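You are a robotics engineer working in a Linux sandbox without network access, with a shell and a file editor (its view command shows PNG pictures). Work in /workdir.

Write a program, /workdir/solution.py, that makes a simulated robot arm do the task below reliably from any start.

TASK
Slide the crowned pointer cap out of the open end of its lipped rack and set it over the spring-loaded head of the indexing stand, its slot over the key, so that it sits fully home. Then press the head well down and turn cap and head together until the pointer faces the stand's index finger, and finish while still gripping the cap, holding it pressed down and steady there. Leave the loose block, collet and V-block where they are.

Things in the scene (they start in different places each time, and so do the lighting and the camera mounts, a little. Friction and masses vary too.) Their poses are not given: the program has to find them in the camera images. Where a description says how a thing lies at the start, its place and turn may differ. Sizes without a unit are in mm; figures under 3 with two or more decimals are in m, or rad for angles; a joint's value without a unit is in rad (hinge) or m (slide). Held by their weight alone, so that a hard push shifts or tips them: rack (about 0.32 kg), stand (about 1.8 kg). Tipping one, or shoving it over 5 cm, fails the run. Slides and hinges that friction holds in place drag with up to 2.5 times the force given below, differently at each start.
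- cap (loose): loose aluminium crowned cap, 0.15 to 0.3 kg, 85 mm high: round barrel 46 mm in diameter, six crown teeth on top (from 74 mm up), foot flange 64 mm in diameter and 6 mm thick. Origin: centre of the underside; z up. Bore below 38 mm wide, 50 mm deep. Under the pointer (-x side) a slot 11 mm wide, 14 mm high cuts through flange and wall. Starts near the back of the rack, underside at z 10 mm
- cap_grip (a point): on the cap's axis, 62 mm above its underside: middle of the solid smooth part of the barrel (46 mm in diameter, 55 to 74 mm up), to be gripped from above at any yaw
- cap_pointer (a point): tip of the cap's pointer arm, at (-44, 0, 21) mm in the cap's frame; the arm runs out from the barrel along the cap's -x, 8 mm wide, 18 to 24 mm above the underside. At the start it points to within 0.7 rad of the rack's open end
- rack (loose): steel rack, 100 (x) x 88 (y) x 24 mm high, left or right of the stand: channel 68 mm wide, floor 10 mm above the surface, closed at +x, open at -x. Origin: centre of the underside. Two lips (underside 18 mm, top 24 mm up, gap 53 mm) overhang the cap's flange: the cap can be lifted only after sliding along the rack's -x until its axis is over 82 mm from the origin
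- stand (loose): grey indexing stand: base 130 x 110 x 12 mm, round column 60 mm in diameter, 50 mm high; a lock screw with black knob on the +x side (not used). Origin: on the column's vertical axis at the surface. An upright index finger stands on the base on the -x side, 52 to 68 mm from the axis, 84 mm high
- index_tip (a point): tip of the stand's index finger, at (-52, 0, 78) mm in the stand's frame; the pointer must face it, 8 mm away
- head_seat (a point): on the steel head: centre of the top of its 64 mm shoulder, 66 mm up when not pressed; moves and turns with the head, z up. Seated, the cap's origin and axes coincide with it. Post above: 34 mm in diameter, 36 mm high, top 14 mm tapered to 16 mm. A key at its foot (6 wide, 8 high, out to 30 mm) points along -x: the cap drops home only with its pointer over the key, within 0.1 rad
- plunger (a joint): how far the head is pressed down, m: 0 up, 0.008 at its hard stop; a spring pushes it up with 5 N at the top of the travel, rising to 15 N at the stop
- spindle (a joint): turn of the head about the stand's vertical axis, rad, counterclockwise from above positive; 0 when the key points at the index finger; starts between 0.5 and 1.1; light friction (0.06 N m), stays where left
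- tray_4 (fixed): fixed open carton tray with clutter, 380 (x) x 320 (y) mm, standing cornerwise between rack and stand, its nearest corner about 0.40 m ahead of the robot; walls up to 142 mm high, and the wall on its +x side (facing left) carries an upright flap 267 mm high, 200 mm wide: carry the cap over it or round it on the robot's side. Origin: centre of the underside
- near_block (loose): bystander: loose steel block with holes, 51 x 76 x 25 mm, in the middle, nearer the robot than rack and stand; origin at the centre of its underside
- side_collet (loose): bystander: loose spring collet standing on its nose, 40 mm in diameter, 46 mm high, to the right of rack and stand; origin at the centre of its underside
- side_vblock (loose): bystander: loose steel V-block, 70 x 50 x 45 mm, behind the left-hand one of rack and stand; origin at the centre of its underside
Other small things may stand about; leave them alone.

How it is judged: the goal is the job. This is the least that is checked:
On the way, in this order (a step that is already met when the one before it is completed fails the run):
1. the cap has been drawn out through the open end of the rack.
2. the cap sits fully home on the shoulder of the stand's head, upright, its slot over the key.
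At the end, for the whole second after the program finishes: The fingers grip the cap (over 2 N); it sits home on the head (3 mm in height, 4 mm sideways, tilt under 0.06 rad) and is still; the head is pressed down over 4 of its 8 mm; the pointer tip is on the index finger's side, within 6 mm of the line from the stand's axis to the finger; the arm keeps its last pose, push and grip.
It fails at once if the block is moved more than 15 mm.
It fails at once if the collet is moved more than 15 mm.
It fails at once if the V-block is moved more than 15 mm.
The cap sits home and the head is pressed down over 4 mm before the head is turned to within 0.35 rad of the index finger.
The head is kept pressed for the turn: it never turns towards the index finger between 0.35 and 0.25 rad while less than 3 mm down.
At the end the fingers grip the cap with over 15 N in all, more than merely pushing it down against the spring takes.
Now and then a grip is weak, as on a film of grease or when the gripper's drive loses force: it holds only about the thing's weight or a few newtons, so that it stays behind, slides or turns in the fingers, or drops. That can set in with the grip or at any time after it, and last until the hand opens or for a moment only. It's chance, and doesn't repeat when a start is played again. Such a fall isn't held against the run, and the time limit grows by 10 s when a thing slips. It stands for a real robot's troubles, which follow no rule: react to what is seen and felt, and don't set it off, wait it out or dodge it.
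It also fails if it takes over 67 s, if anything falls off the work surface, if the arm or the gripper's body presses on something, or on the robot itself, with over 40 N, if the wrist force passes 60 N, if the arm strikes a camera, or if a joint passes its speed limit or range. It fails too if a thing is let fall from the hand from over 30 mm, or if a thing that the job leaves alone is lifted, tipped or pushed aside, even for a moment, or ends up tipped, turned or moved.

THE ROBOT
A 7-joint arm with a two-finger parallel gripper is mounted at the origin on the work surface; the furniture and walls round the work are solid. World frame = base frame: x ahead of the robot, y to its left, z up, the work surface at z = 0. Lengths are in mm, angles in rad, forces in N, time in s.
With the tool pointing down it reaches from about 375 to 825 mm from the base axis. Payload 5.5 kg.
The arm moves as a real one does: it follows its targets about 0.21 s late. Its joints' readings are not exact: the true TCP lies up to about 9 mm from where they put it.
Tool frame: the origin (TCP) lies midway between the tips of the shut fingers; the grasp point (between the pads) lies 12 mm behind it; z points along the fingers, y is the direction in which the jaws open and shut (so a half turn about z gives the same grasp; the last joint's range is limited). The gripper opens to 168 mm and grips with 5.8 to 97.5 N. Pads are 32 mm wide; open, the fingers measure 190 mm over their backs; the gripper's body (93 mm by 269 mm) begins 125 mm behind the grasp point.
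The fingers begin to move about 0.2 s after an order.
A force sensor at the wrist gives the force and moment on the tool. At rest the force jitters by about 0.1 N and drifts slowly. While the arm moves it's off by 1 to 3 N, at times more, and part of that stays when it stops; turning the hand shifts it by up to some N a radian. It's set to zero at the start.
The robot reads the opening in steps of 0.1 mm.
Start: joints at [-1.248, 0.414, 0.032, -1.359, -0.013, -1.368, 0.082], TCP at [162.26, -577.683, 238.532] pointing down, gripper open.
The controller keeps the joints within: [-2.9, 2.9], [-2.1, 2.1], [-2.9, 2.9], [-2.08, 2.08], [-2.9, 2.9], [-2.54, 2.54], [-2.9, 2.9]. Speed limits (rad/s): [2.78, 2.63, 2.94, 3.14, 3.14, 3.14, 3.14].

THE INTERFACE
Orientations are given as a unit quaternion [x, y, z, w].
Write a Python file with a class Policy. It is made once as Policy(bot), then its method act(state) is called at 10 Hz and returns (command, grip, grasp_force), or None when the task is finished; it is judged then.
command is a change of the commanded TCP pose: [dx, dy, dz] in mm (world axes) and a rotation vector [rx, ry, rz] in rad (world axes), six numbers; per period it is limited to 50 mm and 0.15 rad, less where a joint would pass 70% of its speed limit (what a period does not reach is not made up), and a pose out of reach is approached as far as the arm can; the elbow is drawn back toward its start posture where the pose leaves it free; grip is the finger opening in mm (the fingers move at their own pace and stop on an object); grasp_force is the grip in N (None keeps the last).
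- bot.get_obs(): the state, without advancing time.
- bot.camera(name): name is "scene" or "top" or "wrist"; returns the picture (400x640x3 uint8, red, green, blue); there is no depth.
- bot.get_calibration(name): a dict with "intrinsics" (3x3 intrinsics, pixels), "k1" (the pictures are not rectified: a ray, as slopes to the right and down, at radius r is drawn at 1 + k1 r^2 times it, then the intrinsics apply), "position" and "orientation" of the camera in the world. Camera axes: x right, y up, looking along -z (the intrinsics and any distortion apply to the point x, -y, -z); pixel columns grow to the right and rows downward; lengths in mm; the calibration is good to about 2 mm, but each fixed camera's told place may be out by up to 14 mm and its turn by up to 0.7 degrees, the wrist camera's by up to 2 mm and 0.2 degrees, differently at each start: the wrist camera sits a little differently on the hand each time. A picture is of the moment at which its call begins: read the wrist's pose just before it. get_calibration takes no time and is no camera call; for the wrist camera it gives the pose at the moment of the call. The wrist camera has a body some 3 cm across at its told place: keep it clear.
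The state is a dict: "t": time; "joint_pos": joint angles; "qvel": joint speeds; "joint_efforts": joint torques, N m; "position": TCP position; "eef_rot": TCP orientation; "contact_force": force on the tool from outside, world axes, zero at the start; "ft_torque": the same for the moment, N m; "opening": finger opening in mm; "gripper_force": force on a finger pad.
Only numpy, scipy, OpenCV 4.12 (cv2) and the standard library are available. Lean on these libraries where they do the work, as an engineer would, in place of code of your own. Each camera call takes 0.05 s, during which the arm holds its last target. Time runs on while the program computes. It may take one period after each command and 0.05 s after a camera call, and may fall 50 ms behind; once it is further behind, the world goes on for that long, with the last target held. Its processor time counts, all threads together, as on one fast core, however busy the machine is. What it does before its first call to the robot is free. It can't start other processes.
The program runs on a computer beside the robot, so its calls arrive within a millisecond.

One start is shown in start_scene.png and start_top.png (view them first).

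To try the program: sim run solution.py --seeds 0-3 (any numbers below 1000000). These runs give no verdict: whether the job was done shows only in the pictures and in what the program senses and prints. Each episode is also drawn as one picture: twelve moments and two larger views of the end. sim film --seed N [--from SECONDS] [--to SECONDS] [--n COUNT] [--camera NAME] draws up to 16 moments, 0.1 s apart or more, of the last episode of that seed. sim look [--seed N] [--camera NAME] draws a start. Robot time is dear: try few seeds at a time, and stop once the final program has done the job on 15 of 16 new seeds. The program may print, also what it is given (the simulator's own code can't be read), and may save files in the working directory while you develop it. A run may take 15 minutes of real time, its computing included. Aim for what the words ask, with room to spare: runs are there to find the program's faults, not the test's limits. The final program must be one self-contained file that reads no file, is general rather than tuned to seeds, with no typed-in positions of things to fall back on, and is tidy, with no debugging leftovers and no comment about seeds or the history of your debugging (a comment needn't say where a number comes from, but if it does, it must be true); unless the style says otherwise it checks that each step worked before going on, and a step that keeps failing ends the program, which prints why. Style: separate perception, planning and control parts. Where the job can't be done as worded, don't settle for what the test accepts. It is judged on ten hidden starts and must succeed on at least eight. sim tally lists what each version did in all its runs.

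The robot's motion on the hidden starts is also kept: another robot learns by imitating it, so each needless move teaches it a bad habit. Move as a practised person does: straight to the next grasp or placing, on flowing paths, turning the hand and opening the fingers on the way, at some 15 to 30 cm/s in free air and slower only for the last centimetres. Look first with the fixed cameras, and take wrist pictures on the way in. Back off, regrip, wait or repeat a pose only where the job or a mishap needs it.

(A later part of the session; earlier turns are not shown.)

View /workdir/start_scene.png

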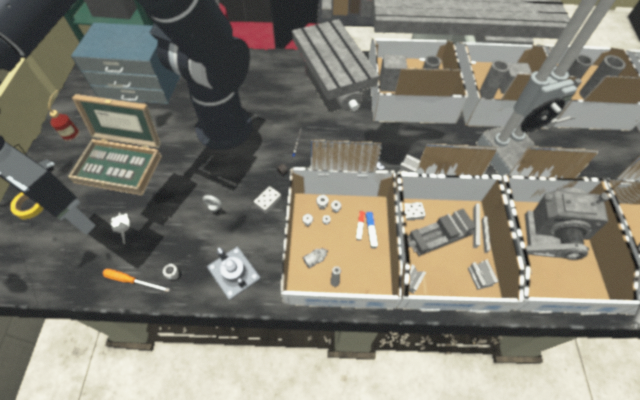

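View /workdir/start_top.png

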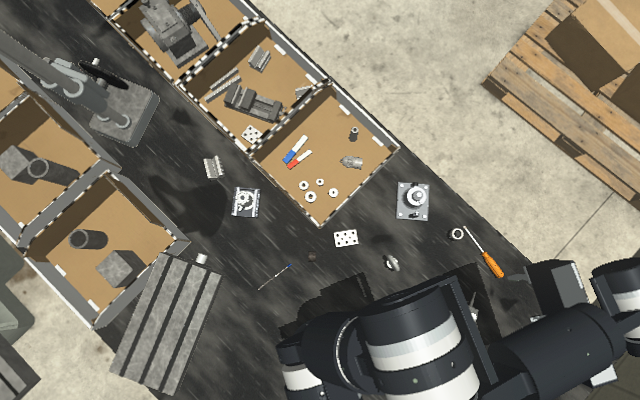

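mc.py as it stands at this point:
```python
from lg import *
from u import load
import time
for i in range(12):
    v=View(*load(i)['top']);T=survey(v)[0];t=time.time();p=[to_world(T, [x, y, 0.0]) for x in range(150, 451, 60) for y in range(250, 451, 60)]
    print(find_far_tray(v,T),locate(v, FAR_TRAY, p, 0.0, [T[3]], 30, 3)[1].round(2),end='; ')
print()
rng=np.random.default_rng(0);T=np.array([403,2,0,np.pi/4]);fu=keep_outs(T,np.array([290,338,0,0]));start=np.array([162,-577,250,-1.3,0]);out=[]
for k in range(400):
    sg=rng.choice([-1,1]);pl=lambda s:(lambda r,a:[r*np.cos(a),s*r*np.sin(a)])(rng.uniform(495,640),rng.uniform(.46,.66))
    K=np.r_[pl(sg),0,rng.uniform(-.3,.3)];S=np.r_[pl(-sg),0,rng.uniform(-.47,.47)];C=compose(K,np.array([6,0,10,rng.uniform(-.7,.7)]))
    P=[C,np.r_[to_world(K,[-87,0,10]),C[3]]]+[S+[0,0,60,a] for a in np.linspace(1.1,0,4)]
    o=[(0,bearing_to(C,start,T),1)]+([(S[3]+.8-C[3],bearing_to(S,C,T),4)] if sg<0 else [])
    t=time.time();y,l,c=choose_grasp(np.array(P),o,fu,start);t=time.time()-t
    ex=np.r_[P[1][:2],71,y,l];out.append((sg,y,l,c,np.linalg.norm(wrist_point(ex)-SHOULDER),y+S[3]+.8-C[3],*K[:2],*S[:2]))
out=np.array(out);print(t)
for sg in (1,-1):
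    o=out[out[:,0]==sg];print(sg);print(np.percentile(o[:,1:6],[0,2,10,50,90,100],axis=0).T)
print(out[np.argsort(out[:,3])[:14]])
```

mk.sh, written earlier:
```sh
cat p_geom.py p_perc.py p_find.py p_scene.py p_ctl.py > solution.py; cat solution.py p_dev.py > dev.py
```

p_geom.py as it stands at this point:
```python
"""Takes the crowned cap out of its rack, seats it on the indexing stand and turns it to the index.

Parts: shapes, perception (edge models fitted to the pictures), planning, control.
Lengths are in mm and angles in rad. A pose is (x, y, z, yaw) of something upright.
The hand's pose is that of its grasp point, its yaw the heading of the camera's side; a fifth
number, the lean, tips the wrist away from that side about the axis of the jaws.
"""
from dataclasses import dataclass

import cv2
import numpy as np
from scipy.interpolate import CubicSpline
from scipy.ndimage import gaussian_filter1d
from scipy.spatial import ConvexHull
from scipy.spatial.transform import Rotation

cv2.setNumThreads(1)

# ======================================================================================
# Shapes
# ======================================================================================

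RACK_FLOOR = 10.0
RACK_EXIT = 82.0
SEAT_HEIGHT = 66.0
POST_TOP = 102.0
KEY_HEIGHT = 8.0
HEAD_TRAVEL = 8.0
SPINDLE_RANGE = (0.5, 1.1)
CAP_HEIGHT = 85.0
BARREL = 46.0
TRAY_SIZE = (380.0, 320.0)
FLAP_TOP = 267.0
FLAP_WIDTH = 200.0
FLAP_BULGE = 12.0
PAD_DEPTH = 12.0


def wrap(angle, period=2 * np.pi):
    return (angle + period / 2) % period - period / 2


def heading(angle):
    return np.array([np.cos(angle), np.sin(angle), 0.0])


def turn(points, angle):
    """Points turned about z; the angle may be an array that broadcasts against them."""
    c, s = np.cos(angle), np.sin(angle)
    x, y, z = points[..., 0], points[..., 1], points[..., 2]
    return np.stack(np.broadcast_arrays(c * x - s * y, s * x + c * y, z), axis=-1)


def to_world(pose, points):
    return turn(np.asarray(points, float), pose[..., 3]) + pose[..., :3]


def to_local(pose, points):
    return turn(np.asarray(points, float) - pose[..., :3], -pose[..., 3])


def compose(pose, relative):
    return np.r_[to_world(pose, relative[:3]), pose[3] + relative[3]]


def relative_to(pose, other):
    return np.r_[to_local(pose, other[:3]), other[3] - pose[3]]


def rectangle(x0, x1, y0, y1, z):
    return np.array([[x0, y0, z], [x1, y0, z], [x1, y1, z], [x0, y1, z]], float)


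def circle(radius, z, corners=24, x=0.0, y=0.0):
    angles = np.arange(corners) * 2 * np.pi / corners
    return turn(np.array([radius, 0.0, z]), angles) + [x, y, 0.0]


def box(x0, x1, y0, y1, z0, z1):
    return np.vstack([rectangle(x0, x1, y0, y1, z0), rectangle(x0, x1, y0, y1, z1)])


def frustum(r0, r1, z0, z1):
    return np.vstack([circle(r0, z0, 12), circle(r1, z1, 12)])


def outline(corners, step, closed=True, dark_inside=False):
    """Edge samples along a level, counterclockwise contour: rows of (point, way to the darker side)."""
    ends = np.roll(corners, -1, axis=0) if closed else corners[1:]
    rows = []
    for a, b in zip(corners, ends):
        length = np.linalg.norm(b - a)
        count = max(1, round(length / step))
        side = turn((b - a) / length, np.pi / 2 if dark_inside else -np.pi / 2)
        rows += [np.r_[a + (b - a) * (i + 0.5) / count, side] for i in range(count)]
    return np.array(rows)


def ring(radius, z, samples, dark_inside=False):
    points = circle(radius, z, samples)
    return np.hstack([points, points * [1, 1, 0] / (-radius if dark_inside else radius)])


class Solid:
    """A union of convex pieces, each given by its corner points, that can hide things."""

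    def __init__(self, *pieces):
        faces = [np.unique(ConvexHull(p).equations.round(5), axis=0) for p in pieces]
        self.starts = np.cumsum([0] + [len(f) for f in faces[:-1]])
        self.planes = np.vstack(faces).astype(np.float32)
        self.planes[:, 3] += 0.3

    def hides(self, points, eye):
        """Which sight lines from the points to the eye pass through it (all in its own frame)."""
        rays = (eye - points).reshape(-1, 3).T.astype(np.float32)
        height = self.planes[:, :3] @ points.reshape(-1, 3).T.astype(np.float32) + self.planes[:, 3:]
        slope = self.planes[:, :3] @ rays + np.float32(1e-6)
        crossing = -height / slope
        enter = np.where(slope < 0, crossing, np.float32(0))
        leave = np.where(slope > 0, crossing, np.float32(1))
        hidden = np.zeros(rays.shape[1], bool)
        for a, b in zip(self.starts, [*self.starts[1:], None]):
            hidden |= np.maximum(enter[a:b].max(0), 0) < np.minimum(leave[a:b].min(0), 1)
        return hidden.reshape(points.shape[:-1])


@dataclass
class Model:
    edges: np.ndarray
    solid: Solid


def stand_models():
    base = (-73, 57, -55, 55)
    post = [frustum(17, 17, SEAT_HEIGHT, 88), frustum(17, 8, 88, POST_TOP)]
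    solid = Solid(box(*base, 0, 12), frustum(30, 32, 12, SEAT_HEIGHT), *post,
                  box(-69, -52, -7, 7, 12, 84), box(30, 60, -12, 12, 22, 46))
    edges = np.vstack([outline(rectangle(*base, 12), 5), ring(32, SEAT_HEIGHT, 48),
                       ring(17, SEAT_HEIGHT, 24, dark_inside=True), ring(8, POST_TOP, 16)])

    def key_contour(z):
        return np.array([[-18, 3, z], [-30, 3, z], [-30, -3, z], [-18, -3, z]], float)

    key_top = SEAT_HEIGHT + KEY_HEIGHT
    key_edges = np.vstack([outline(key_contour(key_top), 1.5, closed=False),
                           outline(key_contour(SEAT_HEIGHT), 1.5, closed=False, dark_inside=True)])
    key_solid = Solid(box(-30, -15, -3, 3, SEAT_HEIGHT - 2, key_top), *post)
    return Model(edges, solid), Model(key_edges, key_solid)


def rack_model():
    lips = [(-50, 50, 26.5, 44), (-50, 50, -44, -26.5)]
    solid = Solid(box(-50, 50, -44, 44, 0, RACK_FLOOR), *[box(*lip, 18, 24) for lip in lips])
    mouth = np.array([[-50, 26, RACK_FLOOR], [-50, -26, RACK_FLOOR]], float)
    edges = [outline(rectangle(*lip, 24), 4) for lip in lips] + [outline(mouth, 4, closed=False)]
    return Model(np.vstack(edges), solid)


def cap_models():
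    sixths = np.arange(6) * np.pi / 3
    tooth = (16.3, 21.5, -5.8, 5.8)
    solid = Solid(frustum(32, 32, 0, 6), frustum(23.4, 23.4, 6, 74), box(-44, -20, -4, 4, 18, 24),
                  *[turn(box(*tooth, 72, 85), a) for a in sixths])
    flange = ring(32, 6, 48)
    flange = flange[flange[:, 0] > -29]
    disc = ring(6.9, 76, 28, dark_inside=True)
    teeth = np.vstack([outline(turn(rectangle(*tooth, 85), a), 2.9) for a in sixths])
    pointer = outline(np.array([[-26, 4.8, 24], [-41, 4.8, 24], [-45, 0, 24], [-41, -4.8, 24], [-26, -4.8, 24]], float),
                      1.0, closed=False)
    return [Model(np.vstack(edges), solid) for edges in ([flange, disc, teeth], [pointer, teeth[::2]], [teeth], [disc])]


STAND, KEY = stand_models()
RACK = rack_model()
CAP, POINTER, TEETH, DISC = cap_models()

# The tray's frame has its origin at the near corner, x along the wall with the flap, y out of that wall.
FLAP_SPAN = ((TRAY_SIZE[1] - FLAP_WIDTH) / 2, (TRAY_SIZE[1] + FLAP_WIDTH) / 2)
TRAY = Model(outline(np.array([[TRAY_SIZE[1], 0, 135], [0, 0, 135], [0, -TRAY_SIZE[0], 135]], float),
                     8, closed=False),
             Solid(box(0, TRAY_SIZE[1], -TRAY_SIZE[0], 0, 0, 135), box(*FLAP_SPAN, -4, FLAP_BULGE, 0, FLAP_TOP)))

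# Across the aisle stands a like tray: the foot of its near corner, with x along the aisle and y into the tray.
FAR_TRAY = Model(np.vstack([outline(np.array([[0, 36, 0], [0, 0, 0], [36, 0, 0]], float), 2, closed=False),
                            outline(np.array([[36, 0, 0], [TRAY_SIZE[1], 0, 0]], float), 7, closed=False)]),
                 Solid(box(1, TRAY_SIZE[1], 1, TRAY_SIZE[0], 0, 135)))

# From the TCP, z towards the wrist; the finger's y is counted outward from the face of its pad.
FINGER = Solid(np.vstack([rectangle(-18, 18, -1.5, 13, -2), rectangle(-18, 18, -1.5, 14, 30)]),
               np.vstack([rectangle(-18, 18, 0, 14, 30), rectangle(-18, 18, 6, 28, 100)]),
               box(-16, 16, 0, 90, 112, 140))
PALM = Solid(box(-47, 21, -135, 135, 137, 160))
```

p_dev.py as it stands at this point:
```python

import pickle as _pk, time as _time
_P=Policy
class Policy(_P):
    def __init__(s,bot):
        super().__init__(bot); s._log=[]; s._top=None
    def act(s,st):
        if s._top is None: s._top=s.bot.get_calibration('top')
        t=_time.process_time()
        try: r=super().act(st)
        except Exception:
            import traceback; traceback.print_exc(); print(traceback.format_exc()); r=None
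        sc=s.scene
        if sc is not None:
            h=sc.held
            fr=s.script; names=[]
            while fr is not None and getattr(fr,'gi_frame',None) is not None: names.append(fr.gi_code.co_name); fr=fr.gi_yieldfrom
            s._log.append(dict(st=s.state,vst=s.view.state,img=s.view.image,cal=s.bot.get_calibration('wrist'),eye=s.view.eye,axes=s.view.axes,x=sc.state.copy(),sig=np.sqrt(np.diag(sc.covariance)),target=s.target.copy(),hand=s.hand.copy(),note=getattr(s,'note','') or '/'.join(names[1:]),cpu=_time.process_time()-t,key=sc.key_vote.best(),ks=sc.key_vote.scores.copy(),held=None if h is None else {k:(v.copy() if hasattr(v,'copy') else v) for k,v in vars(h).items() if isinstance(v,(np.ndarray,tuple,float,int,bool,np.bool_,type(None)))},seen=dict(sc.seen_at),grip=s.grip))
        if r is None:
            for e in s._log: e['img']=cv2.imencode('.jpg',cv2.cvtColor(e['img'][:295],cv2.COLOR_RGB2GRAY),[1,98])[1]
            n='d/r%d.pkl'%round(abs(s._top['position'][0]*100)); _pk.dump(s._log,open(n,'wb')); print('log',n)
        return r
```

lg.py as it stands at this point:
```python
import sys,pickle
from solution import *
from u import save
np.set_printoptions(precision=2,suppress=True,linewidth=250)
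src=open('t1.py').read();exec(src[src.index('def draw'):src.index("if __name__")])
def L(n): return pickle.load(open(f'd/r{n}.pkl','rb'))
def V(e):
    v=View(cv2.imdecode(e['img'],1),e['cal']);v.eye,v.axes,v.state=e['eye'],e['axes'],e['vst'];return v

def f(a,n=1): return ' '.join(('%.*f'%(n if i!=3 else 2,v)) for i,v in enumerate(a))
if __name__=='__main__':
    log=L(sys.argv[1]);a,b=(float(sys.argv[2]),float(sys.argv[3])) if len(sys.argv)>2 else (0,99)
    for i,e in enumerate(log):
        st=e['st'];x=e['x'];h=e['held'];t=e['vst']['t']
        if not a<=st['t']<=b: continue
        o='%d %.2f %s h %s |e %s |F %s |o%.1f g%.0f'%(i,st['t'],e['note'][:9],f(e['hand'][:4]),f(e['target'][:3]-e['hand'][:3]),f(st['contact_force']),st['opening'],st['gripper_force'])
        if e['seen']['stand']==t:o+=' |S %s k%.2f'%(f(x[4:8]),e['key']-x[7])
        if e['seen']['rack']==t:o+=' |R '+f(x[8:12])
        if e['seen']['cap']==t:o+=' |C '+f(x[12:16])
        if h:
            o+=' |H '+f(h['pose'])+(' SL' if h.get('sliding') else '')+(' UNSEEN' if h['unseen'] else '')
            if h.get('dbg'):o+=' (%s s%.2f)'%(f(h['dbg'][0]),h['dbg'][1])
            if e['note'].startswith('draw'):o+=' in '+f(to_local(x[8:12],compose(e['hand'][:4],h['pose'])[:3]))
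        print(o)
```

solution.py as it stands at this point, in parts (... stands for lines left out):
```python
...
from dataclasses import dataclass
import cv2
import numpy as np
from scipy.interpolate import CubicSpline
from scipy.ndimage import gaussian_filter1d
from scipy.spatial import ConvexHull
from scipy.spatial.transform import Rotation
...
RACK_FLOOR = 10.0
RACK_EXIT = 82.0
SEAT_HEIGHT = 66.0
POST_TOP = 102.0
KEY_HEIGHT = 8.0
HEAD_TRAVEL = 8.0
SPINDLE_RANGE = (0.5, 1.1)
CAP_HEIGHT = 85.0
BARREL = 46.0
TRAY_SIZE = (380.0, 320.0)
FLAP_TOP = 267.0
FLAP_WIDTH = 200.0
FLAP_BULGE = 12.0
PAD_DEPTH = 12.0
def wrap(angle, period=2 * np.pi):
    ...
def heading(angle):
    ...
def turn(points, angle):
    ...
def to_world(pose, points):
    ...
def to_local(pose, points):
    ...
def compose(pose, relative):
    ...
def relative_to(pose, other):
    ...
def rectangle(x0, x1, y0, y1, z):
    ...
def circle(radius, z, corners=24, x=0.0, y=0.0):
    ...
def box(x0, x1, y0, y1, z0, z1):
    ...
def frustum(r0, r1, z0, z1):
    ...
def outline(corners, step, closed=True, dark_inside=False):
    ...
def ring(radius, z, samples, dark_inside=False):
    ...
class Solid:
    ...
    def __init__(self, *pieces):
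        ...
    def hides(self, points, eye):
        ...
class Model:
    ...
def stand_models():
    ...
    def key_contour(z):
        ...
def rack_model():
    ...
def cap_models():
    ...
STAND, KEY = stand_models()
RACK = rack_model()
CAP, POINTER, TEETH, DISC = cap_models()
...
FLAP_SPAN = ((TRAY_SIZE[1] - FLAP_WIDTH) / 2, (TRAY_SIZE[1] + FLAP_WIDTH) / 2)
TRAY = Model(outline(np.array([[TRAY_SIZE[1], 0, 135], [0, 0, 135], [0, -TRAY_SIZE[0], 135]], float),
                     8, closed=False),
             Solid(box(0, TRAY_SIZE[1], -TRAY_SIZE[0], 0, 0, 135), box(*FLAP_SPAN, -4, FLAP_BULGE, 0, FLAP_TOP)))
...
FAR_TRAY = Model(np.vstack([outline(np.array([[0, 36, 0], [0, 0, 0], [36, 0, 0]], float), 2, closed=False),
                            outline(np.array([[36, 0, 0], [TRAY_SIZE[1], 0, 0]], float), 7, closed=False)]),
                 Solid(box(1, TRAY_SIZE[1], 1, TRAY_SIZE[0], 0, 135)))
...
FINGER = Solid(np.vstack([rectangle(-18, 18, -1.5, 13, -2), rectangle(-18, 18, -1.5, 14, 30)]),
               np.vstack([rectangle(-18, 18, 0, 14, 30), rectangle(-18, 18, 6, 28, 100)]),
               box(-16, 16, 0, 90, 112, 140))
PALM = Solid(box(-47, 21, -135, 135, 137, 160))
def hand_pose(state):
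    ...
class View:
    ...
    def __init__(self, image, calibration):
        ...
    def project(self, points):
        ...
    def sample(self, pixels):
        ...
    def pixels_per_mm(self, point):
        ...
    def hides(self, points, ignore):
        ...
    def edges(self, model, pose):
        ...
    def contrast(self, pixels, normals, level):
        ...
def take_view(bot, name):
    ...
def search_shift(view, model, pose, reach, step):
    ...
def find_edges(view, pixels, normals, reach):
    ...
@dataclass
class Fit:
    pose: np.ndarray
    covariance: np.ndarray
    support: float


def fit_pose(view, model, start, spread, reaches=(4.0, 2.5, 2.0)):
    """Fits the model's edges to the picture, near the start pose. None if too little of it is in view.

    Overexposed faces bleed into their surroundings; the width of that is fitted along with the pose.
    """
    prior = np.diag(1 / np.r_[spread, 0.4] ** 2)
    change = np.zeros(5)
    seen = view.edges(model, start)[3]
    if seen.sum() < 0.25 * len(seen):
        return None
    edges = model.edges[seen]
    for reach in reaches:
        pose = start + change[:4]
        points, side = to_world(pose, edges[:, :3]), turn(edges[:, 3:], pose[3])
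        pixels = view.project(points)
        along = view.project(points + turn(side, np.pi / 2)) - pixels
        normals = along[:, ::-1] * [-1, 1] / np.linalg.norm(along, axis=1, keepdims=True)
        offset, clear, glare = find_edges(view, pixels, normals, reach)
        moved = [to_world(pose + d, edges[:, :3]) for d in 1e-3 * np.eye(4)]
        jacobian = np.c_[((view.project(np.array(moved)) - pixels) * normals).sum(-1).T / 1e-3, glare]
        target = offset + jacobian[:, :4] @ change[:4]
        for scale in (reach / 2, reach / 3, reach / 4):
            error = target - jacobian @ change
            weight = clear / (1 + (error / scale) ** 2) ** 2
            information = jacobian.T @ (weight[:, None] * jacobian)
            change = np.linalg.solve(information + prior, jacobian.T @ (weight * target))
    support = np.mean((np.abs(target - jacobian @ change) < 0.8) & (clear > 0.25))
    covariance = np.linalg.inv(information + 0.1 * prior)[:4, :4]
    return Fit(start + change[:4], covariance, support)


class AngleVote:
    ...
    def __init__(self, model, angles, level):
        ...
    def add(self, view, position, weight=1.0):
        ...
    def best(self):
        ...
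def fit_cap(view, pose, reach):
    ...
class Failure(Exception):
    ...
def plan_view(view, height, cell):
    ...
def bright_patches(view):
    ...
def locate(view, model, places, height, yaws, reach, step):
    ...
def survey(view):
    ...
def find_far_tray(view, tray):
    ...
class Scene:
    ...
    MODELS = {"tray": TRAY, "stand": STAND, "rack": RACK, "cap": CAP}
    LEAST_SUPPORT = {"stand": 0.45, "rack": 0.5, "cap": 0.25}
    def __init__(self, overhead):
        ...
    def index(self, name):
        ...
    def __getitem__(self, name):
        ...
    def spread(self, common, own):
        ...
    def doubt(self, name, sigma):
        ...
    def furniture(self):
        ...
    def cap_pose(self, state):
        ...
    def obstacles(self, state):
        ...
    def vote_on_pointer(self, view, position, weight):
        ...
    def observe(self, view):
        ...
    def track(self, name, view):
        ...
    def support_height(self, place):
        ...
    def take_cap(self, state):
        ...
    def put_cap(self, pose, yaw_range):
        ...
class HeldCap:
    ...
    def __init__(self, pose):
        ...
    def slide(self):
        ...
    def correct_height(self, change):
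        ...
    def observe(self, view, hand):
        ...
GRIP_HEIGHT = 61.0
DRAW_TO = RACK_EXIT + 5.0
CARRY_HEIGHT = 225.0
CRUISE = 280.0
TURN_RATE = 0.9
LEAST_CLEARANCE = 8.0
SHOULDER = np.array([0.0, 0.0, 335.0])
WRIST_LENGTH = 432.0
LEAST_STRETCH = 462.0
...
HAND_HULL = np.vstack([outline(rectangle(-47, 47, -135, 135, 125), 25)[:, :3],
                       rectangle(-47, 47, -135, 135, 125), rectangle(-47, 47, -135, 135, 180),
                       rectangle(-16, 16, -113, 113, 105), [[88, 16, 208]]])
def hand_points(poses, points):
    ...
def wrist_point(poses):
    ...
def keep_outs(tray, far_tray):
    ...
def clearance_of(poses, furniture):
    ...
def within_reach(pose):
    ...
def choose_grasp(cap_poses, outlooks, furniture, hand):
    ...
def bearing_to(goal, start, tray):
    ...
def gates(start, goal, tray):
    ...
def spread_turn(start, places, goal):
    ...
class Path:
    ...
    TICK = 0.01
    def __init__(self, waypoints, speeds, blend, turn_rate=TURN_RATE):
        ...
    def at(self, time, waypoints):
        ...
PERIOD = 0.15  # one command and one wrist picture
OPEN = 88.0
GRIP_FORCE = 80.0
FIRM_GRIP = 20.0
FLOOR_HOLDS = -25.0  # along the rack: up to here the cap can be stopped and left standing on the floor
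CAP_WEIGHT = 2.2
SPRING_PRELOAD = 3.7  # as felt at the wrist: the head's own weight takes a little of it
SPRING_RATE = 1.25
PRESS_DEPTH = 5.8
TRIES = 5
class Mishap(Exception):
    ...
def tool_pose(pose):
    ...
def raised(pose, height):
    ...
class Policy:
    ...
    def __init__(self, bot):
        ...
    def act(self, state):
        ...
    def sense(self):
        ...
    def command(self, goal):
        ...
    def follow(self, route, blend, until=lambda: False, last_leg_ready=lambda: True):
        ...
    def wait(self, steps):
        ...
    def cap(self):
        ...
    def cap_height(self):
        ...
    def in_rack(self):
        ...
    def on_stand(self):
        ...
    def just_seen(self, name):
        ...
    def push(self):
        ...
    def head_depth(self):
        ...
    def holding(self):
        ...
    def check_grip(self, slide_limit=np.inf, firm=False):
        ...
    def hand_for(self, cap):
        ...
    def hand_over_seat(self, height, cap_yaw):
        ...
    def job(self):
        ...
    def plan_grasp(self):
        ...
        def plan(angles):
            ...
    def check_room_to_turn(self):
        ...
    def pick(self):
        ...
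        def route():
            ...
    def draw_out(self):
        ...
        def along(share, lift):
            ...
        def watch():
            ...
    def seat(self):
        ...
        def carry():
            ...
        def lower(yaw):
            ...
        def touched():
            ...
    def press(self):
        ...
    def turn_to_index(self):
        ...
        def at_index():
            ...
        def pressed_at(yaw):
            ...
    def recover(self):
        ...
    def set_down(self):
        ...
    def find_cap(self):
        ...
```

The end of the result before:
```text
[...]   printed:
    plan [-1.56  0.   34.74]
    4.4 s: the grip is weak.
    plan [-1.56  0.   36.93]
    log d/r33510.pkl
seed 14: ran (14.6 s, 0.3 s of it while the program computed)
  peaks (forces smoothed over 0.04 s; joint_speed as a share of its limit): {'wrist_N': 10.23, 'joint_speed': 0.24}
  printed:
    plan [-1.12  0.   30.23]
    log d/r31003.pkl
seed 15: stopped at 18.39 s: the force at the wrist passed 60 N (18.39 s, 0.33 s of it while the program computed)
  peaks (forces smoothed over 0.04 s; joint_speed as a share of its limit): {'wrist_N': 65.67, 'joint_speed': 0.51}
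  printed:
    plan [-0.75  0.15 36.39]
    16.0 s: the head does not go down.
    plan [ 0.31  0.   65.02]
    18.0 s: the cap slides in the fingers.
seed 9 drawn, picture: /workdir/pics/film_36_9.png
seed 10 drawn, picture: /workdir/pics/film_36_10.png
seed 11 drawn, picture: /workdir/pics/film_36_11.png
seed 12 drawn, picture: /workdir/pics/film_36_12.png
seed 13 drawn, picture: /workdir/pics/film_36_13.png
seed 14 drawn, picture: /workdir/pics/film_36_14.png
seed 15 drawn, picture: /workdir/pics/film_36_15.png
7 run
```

```bash
cd /workdir; python3 - <<'E'
s=open('p_geom.py').read()
s=s.replace("[[0, 36, 0], [0, 0, 0], [36, 0, 0]], float), 2,","[[0, 42, 0], [0, 0, 0], [150, 0, 0]], float), 3,").replace("[[36, 0, 0], [TRAY_SIZE[1], 0, 0]], float), 7","[[150, 0, 0], [TRAY_SIZE[1], 0, 0]], float), 12")
open('p_geom.py','w').write(s)
s=open('p_dev.py').read()
a=s.index("        if r is None:")
s=s[:a]+'''            n='d/r%d.pkl'%round(abs(s._top['position'][0]*100))
            e=s._log[-1];e['img']=cv2.imencode('.jpg',cv2.cvtColor(e['img'][:295],cv2.COLOR_RGB2GRAY),[1,98])[1]
            if len(s._log)==1: print('log',n)
            with open(n,'wb' if len(s._log)==1 else 'ab') as f: _pk.dump(e,f)
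        return r
'''
open('p_dev.py','w').write(s)
s=open('lg.py').read()
s=s.replace("def L(n): return pickle.load(open(f'd/r{n}.pkl','rb'))","""def L(n):
    o=[];f=open(f'd/r{n}.pkl','rb')
    while True:
        try: e=pickle.load(f)
        except EOFError: return o
        o+=e if isinstance(e,list) else [e]""")
open('lg.py','w').write(s)
E
sh mk.sh; OMP_NUM_THREADS=1 python3 mc.py | head -1;  python3 sm.py 32398 31413 30802 31184 33510 31003; python3 lg.py 31413 10.5 19.5; sim film --seed 10 --from 11 --to 17 --camera wrist;  sim film --seed 15 --from 10.5 --to 18.4 --camera wrist
```

```text
[282.18 339.45   0.     0.03] 0.7; [336.1  335.83   0.     0.  ] 0.68; [341.56 334.92   0.    -0.01] 0.58; [287.02 334.9   -0.     0.02] 0.69; [285.03 331.41  -0.     0.01] 0.61; [296.04 325.99  -0.     0.  ] 0.6; [336.37 336.19  -0.     0.02] 0.56; [288.08 333.36  -0.     0.  ] 0.61; [341.31 330.26   0.    -0.  ] 0.6; [345.91 330.17  -0.     0.01] 0.64; [338.61 336.7    0.    -0.01] 0.66; [290.18 332.72   0.     0.01] 0.66; 
32398 rackmove 1.7 exit -87.3 dz[0.0 1.2] Fd 5 capviews 11 H0 -1.0 0.1 -61.9 0.79 Hend -1.4 -0.2 -61.6 0.78 rest -0.2 key 0.96 ks 3.9 push[9.8 12.2] end 12.1 clr 10 q4 -2.02 q7 1.9 ming 80 slid 0.5 cpu 30
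31413 rackmove 1.2 exit -88.2 dz[0.0 1.0] Fd 4 capviews 31 H0 0.5 -0.2 -60.9 -1.35 Hend 0.3 -0.0 -62.5 -1.37 rest -4.1 key 1.03 ks 1.3 push[9.4 11.6] end 11.4 clr 36 q4 -2.06 q7 2.2 ming 74 slid 5.5 cpu 77
30802 rackmove 1.1 exit -87.3 dz[0.0 1.2] Fd 3 capviews 15 H0 -0.4 1.8 -62.6 0.36 Hend -0.5 -0.4 -64.0 0.37 rest 1.4 key 0.73 ks 5.2 push[10.1 11.3] end 11.1 clr 30 q4 -2.07 q7 1.3 ming 80 slid 0.2 cpu 31
31184 rackmove 1.5 exit -86.1 dz[-0.1 0.9] Fd 11 capviews 10 H0 -0.5 1.1 -60.7 0.94 Hend -0.5 0.4 -59.3 0.93 rest -1.4 key 0.68 ks 0.5 push[10.4 12.0] end 11.1 clr 41 q4 -2.06 q7 2.1 ming 80 slid 0.2 cpu 25
33510 rackmove 1.3 exit -86.1 dz[-0.0 1.7] Fd 13 capviews 18 H0 -0.4 1.0 -60.9 0.87 Hend 0.2 -1.0 -58.3 0.86 rest -2.9 key 0.77 ks 1.1 push[9.2 11.5] end 11.1 clr 35 q4 -2.02 q7 2.0 ming 10 slid 0.3 cpu 114
31003 rackmove 0.9 exit -87.7 dz[-0.0 1.1] Fd 14 capviews 10 H0 0.5 1.2 -61.0 1.55 Hend 0.7 -0.0 -58.6 1.55 rest -2.3 key 0.96 ks 0.9 push[9.3 11.6] end 10.7 clr 43 q4 -2.04 q7 2.0 ming 80 slid 0.3 cpu 30
68 10.53 seat/foll h 470.9 276.0 140.1 2.86 |e -1.1 0.7 -6.4 |F -4.2 -1.0 -2.6 |o45.3 g74 |S 469.4 277.0 4.2 0.43 k1.03 |H 0.3 -0.2 -60.9 -1.40 (-0.2 -0.2 -60.9 -1.41 s0.38)
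69 10.68 seat/foll h 470.3 276.2 137.1 2.86 |e -0.6 0.5 -5.4 |F -4.3 -1.6 -3.2 |o45.3 g74 |S 469.4 276.9 4.2 0.43 k1.03 |H 0.3 -0.2 -60.9 -1.40 (-0.2 -0.2 -60.9 -1.41 s0.42)
70 10.83 seat/foll h 470.1 276.3 134.8 2.86 |e -0.5 0.4 -4.8 |F -3.4 -1.1 -2.5 |o45.3 g74 |S 469.3 276.9 4.2 0.43 k1.03 |H 0.3 -0.2 -60.9 -1.40 (-0.3 -0.2 -60.9 -1.41 s0.40)
71 10.98 seat/foll h 469.9 276.4 132.7 2.86 |e -0.3 0.3 -4.6 |F -3.4 -0.9 -2.3 |o45.3 g74 |S 469.3 277.0 4.1 0.43 k1.03 |H 0.3 -0.2 -60.9 -1.40 (0.8 -0.1 -60.9 -1.40 s0.42)
72 11.13 seat/foll h 469.8 276.4 130.9 2.86 |e -0.2 0.3 -4.5 |F -3.9 -1.1 -2.3 |o45.3 g74 |S 469.3 277.0 4.1 0.43 k1.03 |H 0.3 -0.2 -60.9 -1.40 (1.1 -0.1 -60.9 -1.40 s0.48)
73 11.28 seat/foll h 469.7 276.4 129.0 2.86 |e -0.1 0.3 -4.4 |F -3.3 -1.0 -2.5 |o45.3 g74 |S 469.2 277.0 4.1 0.43 k1.03 |H 0.4 -0.2 -60.9 -1.40 (1.1 -0.1 -60.9 -1.40 s0.49)
74 11.43 seat/foll h 469.6 276.4 127.2 2.86 |e -0.1 0.3 -3.7 |F -3.7 -0.9 -2.2 |o45.3 g74 |S 469.2 277.0 4.0 0.43 k1.03 |H 0.4 -0.2 -60.9 -1.40 (1.0 -0.1 -60.9 -1.40 s0.48)
75 11.58 press h 469.7 276.4 125.7 2.86 |e -0.2 0.3 -3.5 |F -3.8 -1.5 2.6 |o45.3 g74 |S 469.2 277.0 3.9 0.43 k1.03 |H 0.4 -0.2 -56.9 -1.40 (0.7 -0.1 -60.9 -1.41 s0.37)
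76 11.73 press h 469.7 276.4 124.3 2.86 |e 2.5 -0.3 -3.0 |F -3.4 -0.9 3.6 |o45.3 g74 |S 469.1 277.0 3.8 0.43 k1.03 |H 3.2 0.0 -55.4 -1.41 SL (3.2 0.0 -55.4 -1.41 s0.62)
77 11.88 press h 469.6 276.2 122.8 2.86 |e 2.6 -0.1 -1.5 |F -3.7 1.0 6.1 |o45.3 g74 |S 469.1 277.0 3.8 0.43 k1.03 |H 3.3 0.0 -55.1 -1.41 (3.3 0.0 -55.1 -1.40 s0.60)
78 12.03 press h 469.9 275.1 120.9 2.87 |e 2.3 1.0 -0.5 |F -3.5 1.8 6.7 |o45.3 g74 |S 469.1 277.0 3.9 0.43 k1.03 |H 3.2 0.0 -55.1 -1.41 (3.0 0.1 -55.1 -1.42 s0.59)
79 12.18 press h 470.3 274.8 120.4 2.87 |e 1.8 1.3 -0.6 |F -4.4 1.7 6.8 |o45.3 g74 |S 469.0 276.9 3.9 0.43 k1.03 |H 3.2 0.0 -55.1 -1.41 (2.4 0.1 -55.1 -1.42 s0.55)
80 12.33 press h 470.4 274.8 119.8 2.87 |e 1.7 1.3 -0.5 |F -3.9 1.8 6.9 |o45.3 g74 |S 469.0 276.9 3.9 0.43 k1.03 |H 3.2 0.0 -55.1 -1.41 (2.3 -0.0 -55.1 -1.43 s0.50)
81 12.48 recover h 470.4 274.8 119.2 2.87 |e 0.0 0.0 4.5 |F -4.3 1.7 6.8 |o45.3 g74 |S 469.0 276.9 3.9 0.43 k1.03 |H 3.4 0.1 -52.3 -1.42 SL (3.4 0.1 -52.3 -1.42 s0.60)
82 12.63 recover/w h 470.2 274.8 119.0 2.87 |e 0.1 0.0 4.7 |F -2.7 1.8 6.4 |o45.3 g74 |S 469.0 276.9 3.9 0.43 k1.03 |H 2.1 0.0 -54.0 -1.42 (2.1 0.0 -54.0 -1.43 s0.56)
83 12.78 recover/w h 470.2 274.8 119.6 2.87 |e 0.2 -0.0 4.1 |F -2.7 0.7 5.6 |o45.3 g74 |S 469.0 276.9 3.9 0.43 k1.03 |H 2.1 0.0 -54.0 -1.42 (2.4 -0.0 -54.0 -1.43 s0.51)
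84 12.93 recover/w h 469.0 273.8 119.8 2.87 |e 1.3 1.0 3.9 |F -4.4 -1.9 0.1 |o58.9 g0 |S 468.9 276.9 3.9 0.43 k1.03
85 13.08 recover/w h 469.6 273.9 121.7 2.87 |e 0.8 0.9 2.0 |F -4.3 -0.6 -0.3 |o85.1 g0 |S 468.9 276.9 3.9 0.43 k1.03 |C 468.3 275.5 69.9 1.53
86 13.23 pick/foll h 470.3 274.4 123.4 2.87 |e -0.7 0.6 1.1 |F -4.2 -1.7 -0.2 |o87.8 g0 |S 468.9 276.9 4.0 0.43 k1.03 |C 468.2 275.5 69.9 1.53
87 13.43 pick/foll h 470.3 274.5 124.2 2.87 |e -2.1 1.0 5.9 |F -4.5 -1.2 -0.4 |o88.0 g0 |S 468.9 276.9 4.0 0.43 k1.03 |C 468.2 275.6 69.9 1.53
88 13.58 pick/foll h 469.3 274.5 125.2 2.87 |e -1.1 1.1 5.7 |F -4.3 -0.8 -1.4 |o88.0 g0 |S 468.9 276.9 4.0 0.43 k1.03 |C 468.2 275.6 69.9 1.53
89 13.73 pick/wait h 468.7 275.3 129.4 2.87 |e -0.5 0.3 1.5 |F -3.8 -0.9 -0.1 |o88.0 g0 |S 469.0 276.9 4.0 0.43 k1.03 |C 468.2 275.6 69.9 1.53
90 13.88 pick/wait h 468.5 275.5 131.4 2.87 |e -0.4 0.0 -0.5 |F -4.0 -1.0 -0.2 |o88.0 g0 |S 469.0 276.9 4.0 0.43 k1.03 |C 468.2 275.6 69.9 1.53
91 14.03 pick h 468.4 275.4 131.9 2.87 |e -0.2 0.2 -1.0 |F -4.0 -1.0 -0.5 |o74.5 g0 |S 469.0 276.9 4.0 0.43 k1.03 |C 468.2 275.6 69.9 1.53
92 14.18 press h 468.5 275.5 132.4 2.87 |e 0.8 1.3 -3.3 |F -4.1 -1.2 -2.4 |o45.0 g80 |S 469.0 276.9 4.0 0.43 k1.03 |C 468.2 275.6 69.9 1.53 |H 0.3 -0.0 -62.5 -1.34
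93 14.33 press h 468.6 275.6 132.6 2.87 |e 0.7 1.2 -4.7 |F -3.9 -1.2 -2.6 |o45.0 g80 |S 469.0 276.9 4.0 0.43 k1.03 |H 0.3 -0.0 -62.5 -1.38 (0.3 -0.0 -62.5 -1.42 s0.60)
94 14.48 press h 468.6 275.7 130.9 2.88 |e 0.7 1.2 -4.1 |F -3.5 -1.1 1.9 |o45.0 g80 |S 469.0 276.9 4.0 0.43 k1.03 |H 0.3 -0.0 -62.5 -1.39 (0.4 -0.1 -62.5 -1.42 s0.61)
95 14.63 press h 469.8 277.8 130.4 2.91 |e -0.5 -0.9 -3.5 |F -4.1 -1.8 3.6 |o45.0 g80 |S 469.0 276.9 4.0 0.43 k1.03 |H 0.3 -0.0 -62.5 -1.39 (0.3 -0.1 -62.5 -1.40 s0.62)
96 14.78 press h 469.7 278.5 129.1 2.92 |e -0.4 -1.6 -2.4 |F -2.8 -1.4 4.6 |o45.0 g80 |S 469.0 276.9 4.0 0.43 k1.03 |H 0.3 -0.0 -62.5 -1.39 (0.5 0.0 -62.5 -1.41 s0.58)
97 14.93 press h 469.8 277.9 128.3 2.92 |e -0.5 -1.1 -1.6 |F -4.1 0.5 5.8 |o45.0 g80 |S 469.0 276.9 4.0 0.43 k1.03 |H 0.3 -0.0 -62.5 -1.39 (0.5 -0.0 -62.5 -1.41 s0.53)
98 15.08 press h 470.2 276.9 127.9 2.92 |e -0.9 -0.0 -1.5 |F -5.3 1.4 5.8 |o45.0 g80 |S 469.0 276.9 4.0 0.43 k1.03 |H 0.3 -0.0 -62.5 -1.40 (0.4 0.0 -62.5 -1.43 s0.58)
99 15.23 press h 470.2 276.3 127.7 2.92 |e -0.9 0.5 -1.2 |F -5.6 0.9 6.5 |o45.0 g80 |S 469.0 276.9 4.0 0.43 k1.03 |H 0.3 -0.0 -62.5 -1.40 (0.4 -0.0 -62.5 -1.41 s0.51)
100 15.38 press h 470.2 276.2 127.5 2.93 |e -0.9 0.6 -1.1 |F -5.4 0.7 6.4 |o45.0 g80 |S 469.0 276.9 4.0 0.43 k1.03 |H 0.3 -0.0 -62.5 -1.40 (0.3 0.0 -62.5 -1.42 s0.52)
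101 15.53 turn_to_i h 470.1 276.1 127.4 2.93 |e -0.7 0.8 -1.1 |F -5.1 0.9 7.0 |o45.0 g80 |S 469.0 276.9 4.0 0.43 k1.03 |H 0.3 -0.0 -62.5 -1.40 (0.3 -0.0 -62.5 -1.41 s0.53)
102 15.68 turn_to_i h 469.9 275.9 127.2 2.93 |e -0.6 0.9 -1.1 |F -4.5 1.2 7.2 |o45.0 g80 |S 469.0 276.9 4.0 0.43 k1.03 |H 0.3 -0.0 -62.5 -1.41 (0.3 -0.0 -62.5 -1.42 s0.52)
103 15.83 turn_to_i h 469.5 275.3 126.6 2.92 |e -0.2 1.5 -0.4 |F -3.9 0.1 8.5 |o45.0 g80 |S 469.0 276.9 4.0 0.43 k1.03 |H 0.3 -0.0 -62.5 -1.41 (0.3 0.0 -62.5 -1.42 s0.53)
104 15.98 turn_to_i h 470.0 275.4 126.0 2.88 |e -0.7 1.4 0.2 |F -4.7 -1.1 8.0 |o45.0 g80 |S 469.0 276.9 4.0 0.43 k1.03 |H 0.3 -0.0 -62.5 -1.41 (0.3 -0.0 -62.5 -1.42 s0.53)
105 16.13 turn_to_i h 470.2 275.5 126.1 2.80 |e -1.0 1.2 0.0 |F -4.2 -0.4 7.9 |o45.0 g80 |S 469.0 276.9 4.0 0.43 k1.03 |H 0.3 -0.0 -62.5 -1.41 (0.2 0.0 -62.5 -1.43 s0.55)
106 16.28 turn_to_i h 470.3 275.7 126.0 2.70 |e -1.1 1.1 0.2 |F -4.3 -0.5 8.6 |o45.0 g80 |S 468.9 276.9 4.0 0.43 k1.03 |H 0.3 -0.0 -62.5 -1.42 (0.2 0.0 -62.5 -1.44 s0.50)
107 16.43 turn_to_i h 470.3 275.8 125.8 2.59 |e -1.1 1.0 0.3 |F -4.1 0.0 8.2 |o45.0 g80 |S 468.9 277.0 4.0 0.43 k1.03 |H 0.3 -0.0 -62.5 -1.42 (0.3 -0.0 -62.5 -1.44 s0.49)
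108 16.58 turn_to_i h 470.3 275.7 125.8 2.48 |e -1.2 1.1 0.3 |F -3.3 -0.0 7.8 |o45.0 g80 |S 469.0 277.0 4.0 0.43 k1.03 |H 0.3 -0.0 -62.5 -1.42 (0.3 -0.1 -62.5 -1.44 s0.50)
109 16.73 turn_to_i h 470.2 275.6 125.8 2.37 |e -1.1 1.2 0.3 |F -4.3 -0.7 8.2 |o45.0 g80 |S 469.0 277.1 4.1 0.43 k1.03 |H 0.3 -0.0 -62.5 -1.43 (0.2 -0.0 -62.5 -1.44 s0.49)
110 16.88 turn_to_i h 470.2 275.4 125.7 2.27 |e -1.1 1.4 0.4 |F -4.2 -1.2 8.2 |o45.0 g80 |S 469.0 277.1 4.1 0.43 k1.03 |H 0.3 -0.0 -62.5 -1.43 UNSEEN (0.2 -0.0 -62.5 -1.44 s0.49)
111 17.03 turn_to_i h 470.1 275.3 125.6 2.16 |e -0.9 1.5 0.4 |F -4.5 -0.9 7.7 |o45.0 g80 |S 469.0 277.1 4.1 0.43 k1.03 |H 0.3 -0.0 -62.5 -1.43 (0.3 -0.0 -62.5 -1.43 s0.47)
112 17.18 turn_to_i h 470.0 275.2 125.6 2.05 |e -0.9 1.5 0.5 |F -4.8 -1.1 8.7 |o45.0 g80 |S 469.0 277.0 4.0 0.43 k1.03 |H 0.3 -0.0 -62.5 -1.39 (0.3 -0.1 -62.5 -1.34 s0.56)
113 17.33 turn_to_i h 470.0 275.1 125.4 1.94 |e -1.0 1.5 0.5 |F -4.7 -1.0 7.5 |o45.0 g80 |S 469.0 276.8 3.8 0.43 k1.03 |H 0.3 -0.0 -62.5 -1.38 (0.4 -0.0 -62.5 -1.36 s0.50)
114 17.48 turn_to_i h 470.3 274.9 125.3 1.86 |e -1.2 1.5 0.8 |F -5.8 -0.2 9.1 |o45.0 g80 |S 469.0 276.7 3.7 0.43 k1.03 |H 0.3 -0.0 -62.5 -1.38 (0.3 -0.2 -62.5 -1.35 s0.56)
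115 17.63 turn_to_i h 470.0 275.2 125.3 1.83 |e -1.0 1.2 0.8 |F -2.9 -2.1 8.4 |o45.0 g80 |S 469.0 276.6 3.6 0.43 k1.03 |H 0.3 -0.0 -62.5 -1.37 (0.3 -0.2 -62.5 -1.36 s0.53)
116 17.78 turn_to_i h 470.0 274.9 125.7 1.81 |e -0.9 1.5 0.4 |F -3.6 0.1 8.7 |o45.0 g80 |S 469.0 276.5 3.5 0.43 k1.03 |H 0.3 -0.0 -62.5 -1.37 (0.3 -0.1 -62.5 -1.36 s0.54)
117 17.93  h 469.9 275.0 125.4 1.81 |e -0.9 1.4 0.7 |F -1.9 -1.3 8.9 |o45.0 g80 |S 469.0 276.5 3.4 0.43 k1.03 |H 0.3 -0.0 -62.5 -1.37 (0.2 -0.1 -62.5 -1.39 s0.54)
picture: /workdir/pics/part_0_10.png
picture: /workdir/pics/part_1_15.png
```

```bash
cd /workdir; cat > t7.py <<'E'
from lg import *
import solution,inspect
src=inspect.getsource(fit_pose).replace("return Fit(start + change[:4], covariance, support)","return Fit(start + change[:4], covariance, support),change[4],glare.mean()").replace("np.r_[spread, 0.4]","np.r_[spread, 3]")
exec(src.replace('def fit_pose','def fp'))
for n in sys.argv[1:]:
    log=L(n);o={}
    for e in log:
        v=V(e);x=e['x'];h=e['held'];hand=hand_pose(e['vst']);C=x[12:16] if h is None else compose(hand,h['pose'])
        v.obstacles=[(TRAY.solid,x[:4]),(STAND.solid,x[4:8]),(RACK.solid,x[8:12]),(CAP.solid,C)]
        for k,m,p in(('stand',STAND,x[4:8]),('rack',RACK,x[8:12])):
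            if e['seen'][k]==e['vst']['t']:
                d=np.linalg.norm(p[:2]-hand[:2]);r=fp(v,m,p,[5,5,10,.1]);r0=fit_pose(v,m,p,[5,5,10,.1])
                if r: o.setdefault((k,'far' if d>120 else 'mid' if d>10 else 'near' if h is None or k=='rack' else e['note'][:4]),[]).append([r0.pose[2],r[0].pose[2],np.sqrt(r[0].covariance[2,2]),r[1],r[2],p[2]])
    print(n)
    for k in sorted(o): print('  ',k,len(o[k]),np.median(o[k],0))
E
python3 t7.py 31413 33510 31003 30802 33453 31146
```

View /workdir/pics/part_0_10.png

View /workdir/pics/part_1_15.png

```text
31413
   ('rack', 'far') 10 [-3.43 -3.81  2.54  0.39  0.35 -2.1 ]
   ('rack', 'mid') 20 [1.36 1.29 1.04 0.   0.47 0.23]
   ('rack', 'near') 13 [ 0.65  0.83  1.42 -0.17  0.21 -0.87]
   ('stand', '') 1 [0.77 0.71 1.53 0.56 0.1  3.36]
   ('stand', 'far') 6 [7.76 6.94 3.14 0.36 0.48 2.57]
   ('stand', 'mid') 3 [5.86 5.63 2.56 0.07 0.39 4.34]
   ('stand', 'near') 8 [4.23 4.19 1.59 0.06 0.35 3.99]
   ('stand', 'pres') 15 [3.94 3.69 1.86 0.03 0.4  3.98]
   ('stand', 'reco') 3 [3.81 2.99 1.76 0.48 0.4  3.91]
   ('stand', 'seat') 13 [ 3.86  4.18  2.26 -0.14  0.4   4.24]
   ('stand', 'turn') 16 [3.89 3.59 1.68 0.31 0.34 4.01]
33510
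   ('rack', 'far') 6 [1.42 0.77 2.36 0.89 0.59 0.35]
   ('rack', 'mid') 25 [-0.06 -0.03  1.49  0.04  0.38 -0.19]
   ('rack', 'near') 16 [ 0.17  0.58  1.84 -0.23  0.3  -0.44]
   ('stand', '') 1 [2.74 2.6  1.52 0.21 0.29 2.86]
   ('stand', 'far') 4 [6.92 3.45 3.55 1.02 0.39 1.02]
   ('stand', 'mid') 4 [2.47 2.56 2.61 0.05 0.17 2.18]
   ('stand', 'pres') 4 [2.9  1.98 2.58 0.53 0.33 2.64]
   ('stand', 'seat') 11 [2.82 2.36 2.45 0.33 0.37 2.42]
   ('stand', 'turn') 13 [3.21 2.45 2.09 0.43 0.32 2.76]
31003
   ('rack', 'far') 10 [ 0.42  0.24  5.04  0.48  0.53 -0.46]
   ('rack', 'mid') 18 [-1.27 -1.63  1.44 -0.05  0.3  -0.73]
   ('rack', 'near') 12 [-0.35  0.01  1.8  -0.35  0.32 -0.47]
   ('stand', '') 1 [ 2.6   2.92  6.46 -0.06  0.52  1.77]
   ('stand', 'far') 5 [ 5.91  7.71  2.56 -0.04  0.15  0.31]
   ('stand', 'mid') 4 [2.26 1.96 2.15 0.83 0.08 1.9 ]
   ('stand', 'pres') 5 [1.63 1.15 1.39 0.54 0.24 1.73]
   ('stand', 'seat') 10 [1.78 1.03 1.82 0.64 0.19 1.77]
   ('stand', 'turn') 14 [1.77 1.25 1.61 0.5  0.29 1.72]
30802
   ('rack', 'far') 14 [-1.09 -2.13  2.63  1.3   0.41  0.44]
   ('rack', 'mid') 19 [ 0.45 -1.52  1.35  0.85  0.73  0.86]
   ('rack', 'near') 11 [-0.38 -0.99  1.56  0.56  0.66  2.04]
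   ('stand', '') 1 [-0.85 -0.93  1.61  0.25  0.07  0.16]
   ('stand', 'far') 22 [6.95 7.27 2.31 0.06 0.18 4.66]
   ('stand', 'mid') 4 [3.78 3.08 2.28 1.08 0.13 5.1 ]
   ('stand', 'pres') 2 [-0.65 -1.11  1.5   1.31  0.18  1.33]
   ('stand', 'seat') 10 [-0.54 -0.71  1.88  1.62  0.16  2.47]
   ('stand', 'turn') 12 [-0.68 -1.09  1.33  1.68  0.14  0.66]
33453
   ('rack', 'far') 16 [ 0.52 -0.67  2.13  0.75  0.6   0.08]
   ('rack', 'mid') 17 [-0.01 -0.66  1.18  0.63  0.54 -0.07]
   ('rack', 'near') 12 [-0.42 -1.37  1.62  0.49  0.42  0.19]
   ('stand', '') 1 [-2.14 -2.03  1.38 -0.24  0.12 -1.57]
   ('stand', 'far') 19 [ 4.35  5.33  2.93 -0.02  0.58  3.  ]
   ('stand', 'mid') 4 [-0.98 -2.07  2.64  0.32  0.3   1.66]
   ('stand', 'pres') 4 [-1.9  -2.17  1.56  0.28  0.17 -1.11]
   ('stand', 'seat') 9 [-1.95 -2.08  1.79  0.22  0.14 -0.49]
   ('stand', 'turn') 15 [-1.76 -1.94  1.67  0.06  0.17 -1.31]
31146
   ('rack', 'far') 13 [-0.37 -0.73  1.84  0.52  0.56 -0.67]
   ('rack', 'mid') 24 [-0.94 -1.43  1.39  0.54  0.43 -1.29]
   ('rack', 'near') 6 [-0.22 -1.52  2.01  0.58  0.47 -1.63]
   ('stand', '') 1 [ 1.96 -0.66  3.12  0.74  0.56  0.08]
   ('stand', 'far') 6 [ 1.21 -0.34  2.36  0.6   0.46 -0.46]
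   ('stand', 'mid') 4 [-0.35 -0.92  1.85  0.58  0.16 -0.4 ]
   ('stand', 'pres') 5 [-0.38 -1.22  3.02  0.53  0.4  -0.22]
   ('stand', 'seat') 10 [-0.21 -1.08  2.06  0.58  0.36 -0.24]
   ('stand', 'turn') 16 [ 0.43 -0.55  3.06  0.45  0.46 -0.19]
```

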